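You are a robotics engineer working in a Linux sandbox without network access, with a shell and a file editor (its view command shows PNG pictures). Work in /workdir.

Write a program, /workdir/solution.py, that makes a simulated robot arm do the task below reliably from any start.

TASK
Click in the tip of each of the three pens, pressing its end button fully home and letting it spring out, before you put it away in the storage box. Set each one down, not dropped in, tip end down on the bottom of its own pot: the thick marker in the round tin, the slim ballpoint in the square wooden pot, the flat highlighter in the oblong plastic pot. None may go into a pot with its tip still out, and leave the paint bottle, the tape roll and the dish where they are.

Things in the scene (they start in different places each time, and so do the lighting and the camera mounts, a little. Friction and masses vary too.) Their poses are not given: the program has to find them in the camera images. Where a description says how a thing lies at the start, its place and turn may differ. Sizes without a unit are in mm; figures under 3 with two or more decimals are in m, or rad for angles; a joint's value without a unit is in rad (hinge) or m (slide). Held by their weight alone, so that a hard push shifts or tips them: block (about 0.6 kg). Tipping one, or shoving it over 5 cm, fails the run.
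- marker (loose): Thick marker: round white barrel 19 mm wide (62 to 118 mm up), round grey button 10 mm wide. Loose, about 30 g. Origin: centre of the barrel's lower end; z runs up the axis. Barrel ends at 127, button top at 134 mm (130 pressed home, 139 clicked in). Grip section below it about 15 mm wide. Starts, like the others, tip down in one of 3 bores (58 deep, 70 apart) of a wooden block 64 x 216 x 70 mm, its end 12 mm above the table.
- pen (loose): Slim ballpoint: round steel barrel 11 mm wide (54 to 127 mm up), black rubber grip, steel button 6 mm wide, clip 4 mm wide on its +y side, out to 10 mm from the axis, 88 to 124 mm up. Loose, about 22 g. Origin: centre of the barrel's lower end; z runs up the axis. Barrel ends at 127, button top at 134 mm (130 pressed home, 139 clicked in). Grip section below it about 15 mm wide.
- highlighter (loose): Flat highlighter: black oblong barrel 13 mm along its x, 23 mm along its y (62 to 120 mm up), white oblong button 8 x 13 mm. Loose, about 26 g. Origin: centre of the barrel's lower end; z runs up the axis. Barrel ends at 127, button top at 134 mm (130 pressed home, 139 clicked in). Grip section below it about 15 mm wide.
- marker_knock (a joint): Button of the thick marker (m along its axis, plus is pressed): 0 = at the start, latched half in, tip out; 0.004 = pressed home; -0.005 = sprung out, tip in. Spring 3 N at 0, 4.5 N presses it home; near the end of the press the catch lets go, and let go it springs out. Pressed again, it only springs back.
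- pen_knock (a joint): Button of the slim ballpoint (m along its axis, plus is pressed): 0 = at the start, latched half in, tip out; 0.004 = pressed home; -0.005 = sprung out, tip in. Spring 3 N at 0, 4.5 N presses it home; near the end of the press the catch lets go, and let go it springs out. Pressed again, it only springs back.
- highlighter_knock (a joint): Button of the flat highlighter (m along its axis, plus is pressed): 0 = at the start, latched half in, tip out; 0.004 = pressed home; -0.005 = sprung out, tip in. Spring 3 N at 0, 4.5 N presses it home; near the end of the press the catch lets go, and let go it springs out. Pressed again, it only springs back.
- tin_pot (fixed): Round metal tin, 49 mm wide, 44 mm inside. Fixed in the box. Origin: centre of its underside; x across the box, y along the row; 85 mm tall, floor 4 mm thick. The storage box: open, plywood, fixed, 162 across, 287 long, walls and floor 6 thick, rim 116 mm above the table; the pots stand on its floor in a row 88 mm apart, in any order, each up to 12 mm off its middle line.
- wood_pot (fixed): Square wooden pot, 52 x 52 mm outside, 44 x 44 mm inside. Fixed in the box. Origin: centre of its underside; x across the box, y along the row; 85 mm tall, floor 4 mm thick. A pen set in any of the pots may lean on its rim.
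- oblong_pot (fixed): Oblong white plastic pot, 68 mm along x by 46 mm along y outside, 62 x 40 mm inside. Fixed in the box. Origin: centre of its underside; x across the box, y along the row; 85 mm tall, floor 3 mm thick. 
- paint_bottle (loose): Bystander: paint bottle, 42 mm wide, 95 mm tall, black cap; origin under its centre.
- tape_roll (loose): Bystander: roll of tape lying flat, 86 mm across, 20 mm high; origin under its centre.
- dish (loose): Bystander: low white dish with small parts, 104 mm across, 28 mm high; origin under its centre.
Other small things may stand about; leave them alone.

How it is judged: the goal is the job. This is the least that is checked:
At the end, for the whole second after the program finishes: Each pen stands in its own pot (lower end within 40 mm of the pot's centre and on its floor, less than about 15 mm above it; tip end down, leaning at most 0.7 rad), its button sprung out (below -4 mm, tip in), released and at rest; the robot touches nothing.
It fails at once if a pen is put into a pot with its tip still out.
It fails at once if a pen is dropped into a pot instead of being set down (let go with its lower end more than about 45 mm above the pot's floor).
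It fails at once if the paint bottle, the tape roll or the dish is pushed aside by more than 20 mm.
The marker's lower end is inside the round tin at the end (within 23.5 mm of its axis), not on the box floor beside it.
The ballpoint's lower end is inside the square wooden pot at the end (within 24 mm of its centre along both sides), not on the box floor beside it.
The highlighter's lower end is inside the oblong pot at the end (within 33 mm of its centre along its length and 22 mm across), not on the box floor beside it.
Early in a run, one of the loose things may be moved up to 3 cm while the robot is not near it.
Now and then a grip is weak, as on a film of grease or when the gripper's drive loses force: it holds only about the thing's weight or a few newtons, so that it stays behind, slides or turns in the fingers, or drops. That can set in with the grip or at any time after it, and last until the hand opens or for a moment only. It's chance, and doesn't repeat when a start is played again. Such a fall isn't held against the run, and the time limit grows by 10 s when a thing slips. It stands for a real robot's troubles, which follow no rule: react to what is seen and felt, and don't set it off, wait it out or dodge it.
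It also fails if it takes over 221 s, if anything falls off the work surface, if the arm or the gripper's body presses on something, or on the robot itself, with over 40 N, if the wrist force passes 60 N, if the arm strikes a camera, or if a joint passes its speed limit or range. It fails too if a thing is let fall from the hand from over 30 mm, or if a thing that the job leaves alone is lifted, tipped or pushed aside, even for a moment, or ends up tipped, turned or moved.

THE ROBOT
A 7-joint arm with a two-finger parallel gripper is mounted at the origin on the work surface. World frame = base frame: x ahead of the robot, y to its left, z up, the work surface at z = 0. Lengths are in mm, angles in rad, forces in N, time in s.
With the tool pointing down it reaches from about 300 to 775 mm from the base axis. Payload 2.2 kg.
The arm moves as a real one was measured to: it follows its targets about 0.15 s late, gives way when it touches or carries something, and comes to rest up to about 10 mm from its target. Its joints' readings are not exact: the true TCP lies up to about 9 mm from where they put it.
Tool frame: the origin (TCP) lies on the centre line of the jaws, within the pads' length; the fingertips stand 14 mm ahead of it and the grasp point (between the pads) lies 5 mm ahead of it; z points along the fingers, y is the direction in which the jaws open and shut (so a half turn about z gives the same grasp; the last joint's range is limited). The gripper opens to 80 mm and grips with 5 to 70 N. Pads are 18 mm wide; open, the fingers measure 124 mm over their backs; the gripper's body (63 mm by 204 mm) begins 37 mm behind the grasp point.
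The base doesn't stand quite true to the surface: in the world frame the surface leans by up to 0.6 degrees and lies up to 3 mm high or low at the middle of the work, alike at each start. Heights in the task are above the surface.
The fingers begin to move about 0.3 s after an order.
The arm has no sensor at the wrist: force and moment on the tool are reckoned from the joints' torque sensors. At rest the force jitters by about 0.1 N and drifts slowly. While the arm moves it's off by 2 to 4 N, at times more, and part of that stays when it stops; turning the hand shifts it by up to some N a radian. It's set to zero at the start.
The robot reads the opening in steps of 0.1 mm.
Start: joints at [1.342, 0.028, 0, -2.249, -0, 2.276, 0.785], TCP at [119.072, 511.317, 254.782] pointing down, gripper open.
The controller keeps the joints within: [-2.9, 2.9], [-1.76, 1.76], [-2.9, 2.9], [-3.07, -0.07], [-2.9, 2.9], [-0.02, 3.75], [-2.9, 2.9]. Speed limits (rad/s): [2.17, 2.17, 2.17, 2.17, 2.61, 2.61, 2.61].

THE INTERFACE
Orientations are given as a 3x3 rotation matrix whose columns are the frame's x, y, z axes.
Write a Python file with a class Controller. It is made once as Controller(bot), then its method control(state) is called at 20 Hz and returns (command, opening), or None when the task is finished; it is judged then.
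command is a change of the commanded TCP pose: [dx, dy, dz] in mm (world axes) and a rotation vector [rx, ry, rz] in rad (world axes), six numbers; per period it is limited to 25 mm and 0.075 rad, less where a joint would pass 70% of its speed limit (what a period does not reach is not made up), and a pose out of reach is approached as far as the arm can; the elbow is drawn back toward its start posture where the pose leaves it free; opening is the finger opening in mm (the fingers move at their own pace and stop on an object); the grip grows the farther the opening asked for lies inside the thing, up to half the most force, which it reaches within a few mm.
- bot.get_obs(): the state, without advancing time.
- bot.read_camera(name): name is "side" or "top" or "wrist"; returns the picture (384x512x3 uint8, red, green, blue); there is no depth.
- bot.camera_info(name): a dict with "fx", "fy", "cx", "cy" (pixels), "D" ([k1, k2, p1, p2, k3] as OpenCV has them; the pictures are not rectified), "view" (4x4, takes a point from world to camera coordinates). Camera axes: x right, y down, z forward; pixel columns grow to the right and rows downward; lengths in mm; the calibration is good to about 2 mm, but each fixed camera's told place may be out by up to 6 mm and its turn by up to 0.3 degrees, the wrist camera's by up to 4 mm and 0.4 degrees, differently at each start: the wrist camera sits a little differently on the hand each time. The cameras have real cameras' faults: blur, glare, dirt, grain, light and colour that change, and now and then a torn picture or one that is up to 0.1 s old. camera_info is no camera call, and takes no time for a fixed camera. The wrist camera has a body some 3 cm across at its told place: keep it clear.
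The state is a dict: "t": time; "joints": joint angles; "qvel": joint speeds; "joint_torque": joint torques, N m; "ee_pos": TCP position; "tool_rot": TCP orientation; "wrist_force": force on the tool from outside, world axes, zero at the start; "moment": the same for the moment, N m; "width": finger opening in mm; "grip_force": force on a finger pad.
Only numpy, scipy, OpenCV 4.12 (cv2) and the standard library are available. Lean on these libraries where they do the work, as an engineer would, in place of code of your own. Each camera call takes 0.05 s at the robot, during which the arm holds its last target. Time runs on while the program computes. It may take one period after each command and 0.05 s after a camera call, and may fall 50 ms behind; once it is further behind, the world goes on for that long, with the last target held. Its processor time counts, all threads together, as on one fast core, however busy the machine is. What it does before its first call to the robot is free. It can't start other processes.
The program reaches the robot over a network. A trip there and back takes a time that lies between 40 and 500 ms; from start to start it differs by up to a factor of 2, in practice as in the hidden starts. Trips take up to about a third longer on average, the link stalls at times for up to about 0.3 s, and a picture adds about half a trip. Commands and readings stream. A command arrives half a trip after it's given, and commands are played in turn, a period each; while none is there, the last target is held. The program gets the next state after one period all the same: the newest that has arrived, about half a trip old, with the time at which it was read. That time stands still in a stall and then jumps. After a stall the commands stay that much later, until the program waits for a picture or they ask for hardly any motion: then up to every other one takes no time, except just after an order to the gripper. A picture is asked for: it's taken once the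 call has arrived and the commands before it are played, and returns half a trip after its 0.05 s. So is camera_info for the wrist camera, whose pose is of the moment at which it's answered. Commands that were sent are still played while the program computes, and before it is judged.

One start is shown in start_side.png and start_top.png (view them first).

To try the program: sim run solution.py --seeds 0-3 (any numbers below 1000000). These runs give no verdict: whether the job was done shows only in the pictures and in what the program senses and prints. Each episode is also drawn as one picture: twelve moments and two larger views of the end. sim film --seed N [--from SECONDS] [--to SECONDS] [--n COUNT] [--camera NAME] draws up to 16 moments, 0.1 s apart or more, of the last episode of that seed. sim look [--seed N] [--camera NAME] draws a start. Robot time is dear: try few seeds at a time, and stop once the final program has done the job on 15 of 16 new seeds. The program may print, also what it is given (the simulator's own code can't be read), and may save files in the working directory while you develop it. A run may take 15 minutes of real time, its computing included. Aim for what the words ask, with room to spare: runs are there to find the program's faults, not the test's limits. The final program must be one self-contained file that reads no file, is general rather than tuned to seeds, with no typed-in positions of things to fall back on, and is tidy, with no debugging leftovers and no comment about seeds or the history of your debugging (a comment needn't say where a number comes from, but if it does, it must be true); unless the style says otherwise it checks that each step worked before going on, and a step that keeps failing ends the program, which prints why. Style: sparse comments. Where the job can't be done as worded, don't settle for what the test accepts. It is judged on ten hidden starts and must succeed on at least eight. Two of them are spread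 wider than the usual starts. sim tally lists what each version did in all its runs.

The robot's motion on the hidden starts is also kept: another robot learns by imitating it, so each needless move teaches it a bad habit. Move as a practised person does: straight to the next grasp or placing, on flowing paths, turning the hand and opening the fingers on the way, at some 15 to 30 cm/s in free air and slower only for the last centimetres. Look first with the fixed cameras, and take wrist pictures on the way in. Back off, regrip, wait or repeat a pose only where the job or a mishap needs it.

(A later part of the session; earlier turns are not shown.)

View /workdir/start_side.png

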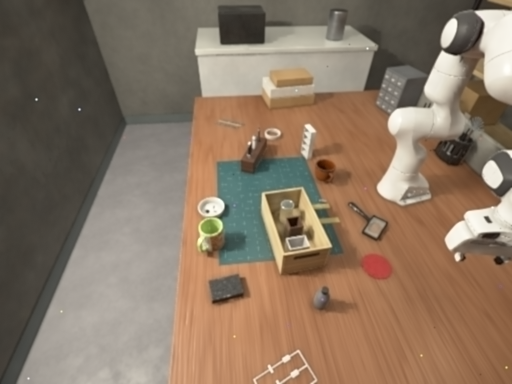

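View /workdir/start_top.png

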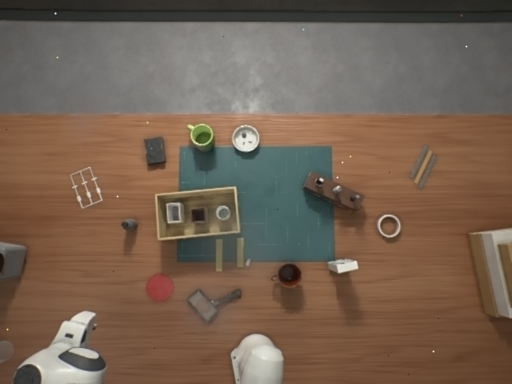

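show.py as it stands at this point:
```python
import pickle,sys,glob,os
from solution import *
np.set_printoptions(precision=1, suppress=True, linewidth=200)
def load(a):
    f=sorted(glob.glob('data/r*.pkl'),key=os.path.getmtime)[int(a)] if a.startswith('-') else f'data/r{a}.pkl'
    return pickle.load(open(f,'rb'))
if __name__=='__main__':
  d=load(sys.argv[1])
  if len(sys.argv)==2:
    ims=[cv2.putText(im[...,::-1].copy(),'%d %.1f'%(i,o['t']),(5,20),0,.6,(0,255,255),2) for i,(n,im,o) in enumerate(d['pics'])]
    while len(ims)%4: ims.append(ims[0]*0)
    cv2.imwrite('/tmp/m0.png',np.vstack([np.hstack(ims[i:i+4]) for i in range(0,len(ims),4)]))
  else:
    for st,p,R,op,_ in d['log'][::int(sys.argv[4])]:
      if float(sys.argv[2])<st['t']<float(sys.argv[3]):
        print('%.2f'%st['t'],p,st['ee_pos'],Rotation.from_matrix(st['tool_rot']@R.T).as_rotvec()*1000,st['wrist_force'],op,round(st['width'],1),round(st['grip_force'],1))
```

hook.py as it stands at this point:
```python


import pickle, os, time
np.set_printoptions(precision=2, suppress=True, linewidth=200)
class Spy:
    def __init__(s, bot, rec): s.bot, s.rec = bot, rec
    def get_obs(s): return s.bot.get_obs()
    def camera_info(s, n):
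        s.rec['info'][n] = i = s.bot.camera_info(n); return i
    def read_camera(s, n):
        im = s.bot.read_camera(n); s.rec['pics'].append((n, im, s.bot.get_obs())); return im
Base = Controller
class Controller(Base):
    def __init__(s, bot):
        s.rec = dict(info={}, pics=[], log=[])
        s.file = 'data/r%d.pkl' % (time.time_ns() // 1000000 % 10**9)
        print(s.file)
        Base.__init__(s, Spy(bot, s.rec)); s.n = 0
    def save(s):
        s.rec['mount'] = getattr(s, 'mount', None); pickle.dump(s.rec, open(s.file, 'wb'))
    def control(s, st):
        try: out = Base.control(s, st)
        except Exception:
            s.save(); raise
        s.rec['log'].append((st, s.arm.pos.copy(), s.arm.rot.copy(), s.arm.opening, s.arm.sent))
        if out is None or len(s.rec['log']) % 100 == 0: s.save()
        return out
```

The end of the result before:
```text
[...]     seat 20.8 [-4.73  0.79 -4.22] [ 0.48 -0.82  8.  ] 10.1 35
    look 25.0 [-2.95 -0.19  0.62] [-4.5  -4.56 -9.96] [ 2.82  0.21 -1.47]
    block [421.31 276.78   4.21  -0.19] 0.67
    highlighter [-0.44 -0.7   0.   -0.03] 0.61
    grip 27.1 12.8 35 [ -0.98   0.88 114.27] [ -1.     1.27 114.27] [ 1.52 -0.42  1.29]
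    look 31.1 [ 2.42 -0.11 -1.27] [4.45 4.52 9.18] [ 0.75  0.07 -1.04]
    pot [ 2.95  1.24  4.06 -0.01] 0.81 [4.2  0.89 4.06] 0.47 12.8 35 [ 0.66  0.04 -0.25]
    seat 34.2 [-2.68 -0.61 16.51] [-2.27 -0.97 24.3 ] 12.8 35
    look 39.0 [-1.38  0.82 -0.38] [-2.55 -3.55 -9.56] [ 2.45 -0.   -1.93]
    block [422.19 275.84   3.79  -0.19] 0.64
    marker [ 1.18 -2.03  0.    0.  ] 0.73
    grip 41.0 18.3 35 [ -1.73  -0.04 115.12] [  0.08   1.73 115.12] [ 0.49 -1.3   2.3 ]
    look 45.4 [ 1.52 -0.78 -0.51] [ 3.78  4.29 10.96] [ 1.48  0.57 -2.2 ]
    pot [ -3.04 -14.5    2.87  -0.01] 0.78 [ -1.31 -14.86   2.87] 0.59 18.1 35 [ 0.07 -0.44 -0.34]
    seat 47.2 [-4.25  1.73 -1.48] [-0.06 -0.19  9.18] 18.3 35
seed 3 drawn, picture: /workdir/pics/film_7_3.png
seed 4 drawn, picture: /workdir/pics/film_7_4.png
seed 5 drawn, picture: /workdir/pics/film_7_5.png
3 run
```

```bash
cd /workdir; sed -i "s/(time.time_ns() \/\/ 1000000 % 10\*\*9)/(int.from_bytes(os.urandom(3)) + int(1e8))/" hook.py; python3 show.py 221829102; cp /tmp/m0.png /tmp/m1.png; python3 show.py 221829101; python3 show.py 221829102 8 10.6 1
```

View /tmp/m1.png

View /tmp/m0.png

```text
8.04 [ 683.  -172.4  180.2] [ 682.7 -130.   224.5] [-3.5  5.  -3.8] [1.3 2.3 0.2] 0 0.4 0.0
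8.09 [ 683.  -172.7  178.2] [ 681.7 -137.   217.8] [-2.8  3.9 -2.8] [0.3 1.1 0.7] 0 0.4 0.0
8.12 [ 683.  -172.7  176. ] [ 681.2 -141.9  213.1] [-2.3  3.  -2.2] [1.  1.  0.1] 0 0.4 0.0
8.18 [ 683.  -172.7  173.5] [ 680.7 -149.   206. ] [-1.4  1.5 -1.5] [0.9 0.5 0.5] 0 0.4 0.0
8.23 [ 683.  -172.7  171.1] [ 680.4 -156.   198.6] [ 0.4 -0.4 -0.9] [1.6 0.6 0.4] 0 0.4 0.0
8.28 [ 683.  -172.7  168.6] [ 680.3 -160.5  193.3] [ 2.6 -2.7 -0.3] [0.3 0.5 0.2] 0 0.4 0.0
8.30 [ 683.  -172.7  166.2] [ 680.3 -161.7  191.8] [ 3.5 -3.5 -0.2] [0.2 1.4 0.7] 0 0.4 0.0
8.39 [ 683.  -172.7  164. ] [ 680.3 -166.9  185.9] [ 8.2 -7.6  0.1] [1.7 1.1 0.4] 0 0.4 0.0
8.44 [ 683.  -172.7  162.1] [ 680.3 -168.7  184.1] [10.6 -9.4 -0.2] [ 0.4  1.6 -0.5] 0 0.4 0.0
8.48 [ 683.  -172.7  160.7] [ 680.2 -169.7  183.2] [ 12.3 -10.4  -0.5] [1.1 1.1 0.5] 0 0.4 0.0
8.53 [ 683.  -172.7  159.8] [ 680.2 -170.5  182.3] [ 14.  -10.9  -1. ] [1.4 0.9 0. ] 0 0.4 0.0
8.59 [ 683.  -172.7  159.4] [ 680.  -170.9  181. ] [ 13.4 -10.1   0.1] [1.2 0.2 0.8] 0 0.4 0.0
8.64 [ 683.  -172.7  159.2] [ 679.9 -171.1  179.4] [10.5 -8.2  3. ] [ 1.7 -0.6  1.5] 0 0.4 0.0
8.68 [ 683.  -172.7  159.1] [ 679.9 -171.1  177.5] [ 8.1 -6.8  5.5] [1.6 0.7 0.7] 0 0.4 0.0
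8.72 [ 683.  -172.7  159.1] [ 679.9 -171.1  175.7] [ 6.6 -5.8  7. ] [0.6 0.7 1. ] 0 0.4 0.0
8.78 [ 683.  -172.7  159.1] [ 680.  -171.2  171.5] [ 4.5 -4.5  9.1] [0.8 0.3 1.9] 0 0.4 0.0
8.84 [ 683.  -172.7  159.2] [ 679.9 -171.4  167.7] [ 3.3 -3.8  8.8] [ 1.  -0.7  0.8] 0 0.4 0.0
8.89 [ 683.  -172.7  159.4] [ 679.8 -171.7  164.7] [ 2.5 -3.3  6.9] [1.8 1.1 3.8] 0 0.4 1.6
8.93 [ 683.  -172.7  159.8] [ 680.1 -171.9  163.1] [ 1.3 -4.4  4.7] [ 0.2 -0.5  4.9] 0 0.4 2.5
8.97 [ 683.  -172.7  160.5] [ 680.5 -172.2  162.6] [ 0.3 -6.1  2.8] [0.9 0.1 5.3] 0 0.4 2.6
9.03 [ 683.  -172.7  161.6] [ 680.6 -172.2  162.4] [ 0.  -6.8  1.2] [1.1 0.6 5.6] 0 0.4 2.4
9.07 [ 683.  -172.7  163. ] [ 680.3 -172.1  161.8] [ 0.4 -5.7  0.1] [ 1.1 -0.1  8.4] 0 0.4 3.9
9.12 [ 683.  -172.7  164.7] [ 680.  -172.   161.2] [ 0.6 -4.6 -0.6] [ 0.9  0.7 12.3] 0 0.4 5.6
9.19 [ 683.  -172.7  166.5] [ 679.7 -172.1  160.7] [ 0.5 -3.6 -1.3] [ 1.  1. 10.] 0 0.4 3.8
9.23 [ 683.  -172.7  168.3] [ 679.4 -172.1  160. ] [ 0.5 -2.8 -1.6] [ 1.1  0.9 18.8] 0 0.4 9.0
9.28 [ 683.  -172.7  170.2] [ 679.3 -172.2  159.5] [ 0.4 -2.5 -1.8] [ 0.3 -0.6 16.8] 0 0.4 8.8
9.34 [ 683.  -172.7  172. ] [ 679.5 -172.4  159.4] [-0.2 -3.5 -2.1] [ 0.5 -0.4 16.1] 0 0.4 7.6
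9.39 [ 683.  -172.7  173.8] [ 679.8 -172.6  159.4] [-0.9 -4.8 -2.2] [ 0.7  0.3 14.7] 0 0.4 6.9
9.43 [ 683.  -172.7  175.7] [ 680.  -172.7  159.6] [-1.1 -5.6 -2.3] [ 0.4  0.4 12.1] 0 0.4 5.5
9.49 [ 683.  -172.7  177.5] [ 680.2 -172.6  160.1] [-0.9 -6.2 -2.3] [0.6 0.3 6.4] 0 0.4 2.6
9.54 [ 683.  -172.7  179.2] [ 680.3 -172.3  160.5] [-0.5 -6.9 -2.1] [0.5 0.2 1.1] 0 0.4 0.2
9.59 [ 683.1 -172.3  180.5] [ 680.6 -172.   161.2] [-0.  -7.8 -1.9] [ 0.7 -0.2  0. ] 0 0.4 0.0
9.63 [ 683.3 -171.1  181.4] [ 680.7 -171.7  162.4] [ 0.4 -8.4 -1.7] [ 2.3 -0.3 -0.7] 0 0.4 0.0
9.68 [ 683.7 -168.9  181.9] [ 680.5 -171.4  164.1] [ 1.1 -8.  -1.6] [ 2.   0.6 -1.1] 0 0.4 0.0
9.73 [ 684.3 -165.4  182.1] [ 680.2 -171.1  167.2] [ 2.  -7.4 -1.4] [ 0.7 -0.2 -2.3] 0 0.4 0.0
9.77 [ 685.2 -160.4  182.1] [ 680.1 -171.   169.2] [ 2.4 -7.2 -1.4] [ 1.3  0.7 -1.1] 0 0.4 0.0
9.82 [ 686.3 -154.1  182.1] [ 679.8 -170.9  172.4] [ 2.9 -7.1 -1.3] [ 1.9  0.  -0.6] 0 0.4 0.0
9.87 [ 687.6 -146.5  182.1] [ 679.7 -170.9  174.4] [ 3.2 -7.  -1.4] [ 0.8  0.4 -0.5] 0 0.4 0.0
9.93 [ 689.1 -138.2  182.1] [ 679.5 -170.9  176.7] [ 3.5 -6.9 -1.3] [ 0.9  1.6 -0.7] 0 0.4 0.0
9.97 [ 690.5 -129.9  182.1] [ 679.4 -170.9  178.5] [ 3.6 -6.8 -1.3] [ 2.6  0.6 -1. ] 0 0.4 0.0
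10.04 [ 691.9 -122.3  182.1] [ 679.6 -170.9  180.6] [ 3.6 -6.7 -1.1] [ 0.3  1.2 -1.6] 0 0.4 0.0
10.09 [ 693.  -116.   182.1] [ 679.8 -170.8  182. ] [ 3.6 -6.6 -1. ] [ 1.   0.5 -0.8] 0 0.4 0.0
10.14 [ 693.9 -111.1  182.1] [ 680.1 -170.3  183. ] [ 3.9 -6.4 -0.9] [ 0.5 -0.2  0.2] 0 0.4 0.0
10.19 [ 694.5 -107.5  181.8] [ 680.5 -168.7  183.5] [ 4.5 -6.2 -0.8] [0.4 0.3 0.1] 0 0.4 0.0
10.23 [ 694.9 -105.3  181.2] [ 681.  -166.2  183.6] [ 5.3 -5.9 -0.6] [ 0.2 -1.2 -0.4] 0 0.4 0.0
10.28 [ 695.1 -104.1  179.9] [ 682.  -161.7  183.4] [ 6.3 -5.6 -0.2] [-0.3 -2.2  0.8] 0 0.4 0.0
10.33 [ 695.2 -103.7  178.2] [ 683.3 -155.5  183. ] [ 6.9 -4.9  0.3] [-0.2 -1.2  0.2] 0 0.4 0.0
10.38 [ 695.2 -103.7  176. ] [ 684.9 -147.7  182.8] [ 7.1 -4.1  0.6] [ 0.8 -1.6 -0.8] 0 0.4 0.0
10.43 [ 695.2 -103.7  173.5] [ 686.4 -138.6  182.6] [ 6.9 -3.2  0.7] [ 0.1 -0.6  0.1] 0 0.4 0.0
10.49 [ 695.2 -103.7  171.1] [ 688.3 -127.3  182.7] [ 5.8 -2.4  0.8] [ 0.7 -0.2  0.5] 0 0.4 0.0
10.54 [ 695.2 -103.7  168.6] [ 689.8 -118.4  182.9] [ 4.1 -1.9  0.6] [ 0.9  0.5 -0.8] 0 0.4 0.0
10.59 [ 695.2 -103.7  166.2] [ 691.  -111.   183.1] [ 2.  -1.7  0.2] [1.  1.4 1.2] 0 0.4 0.0
```

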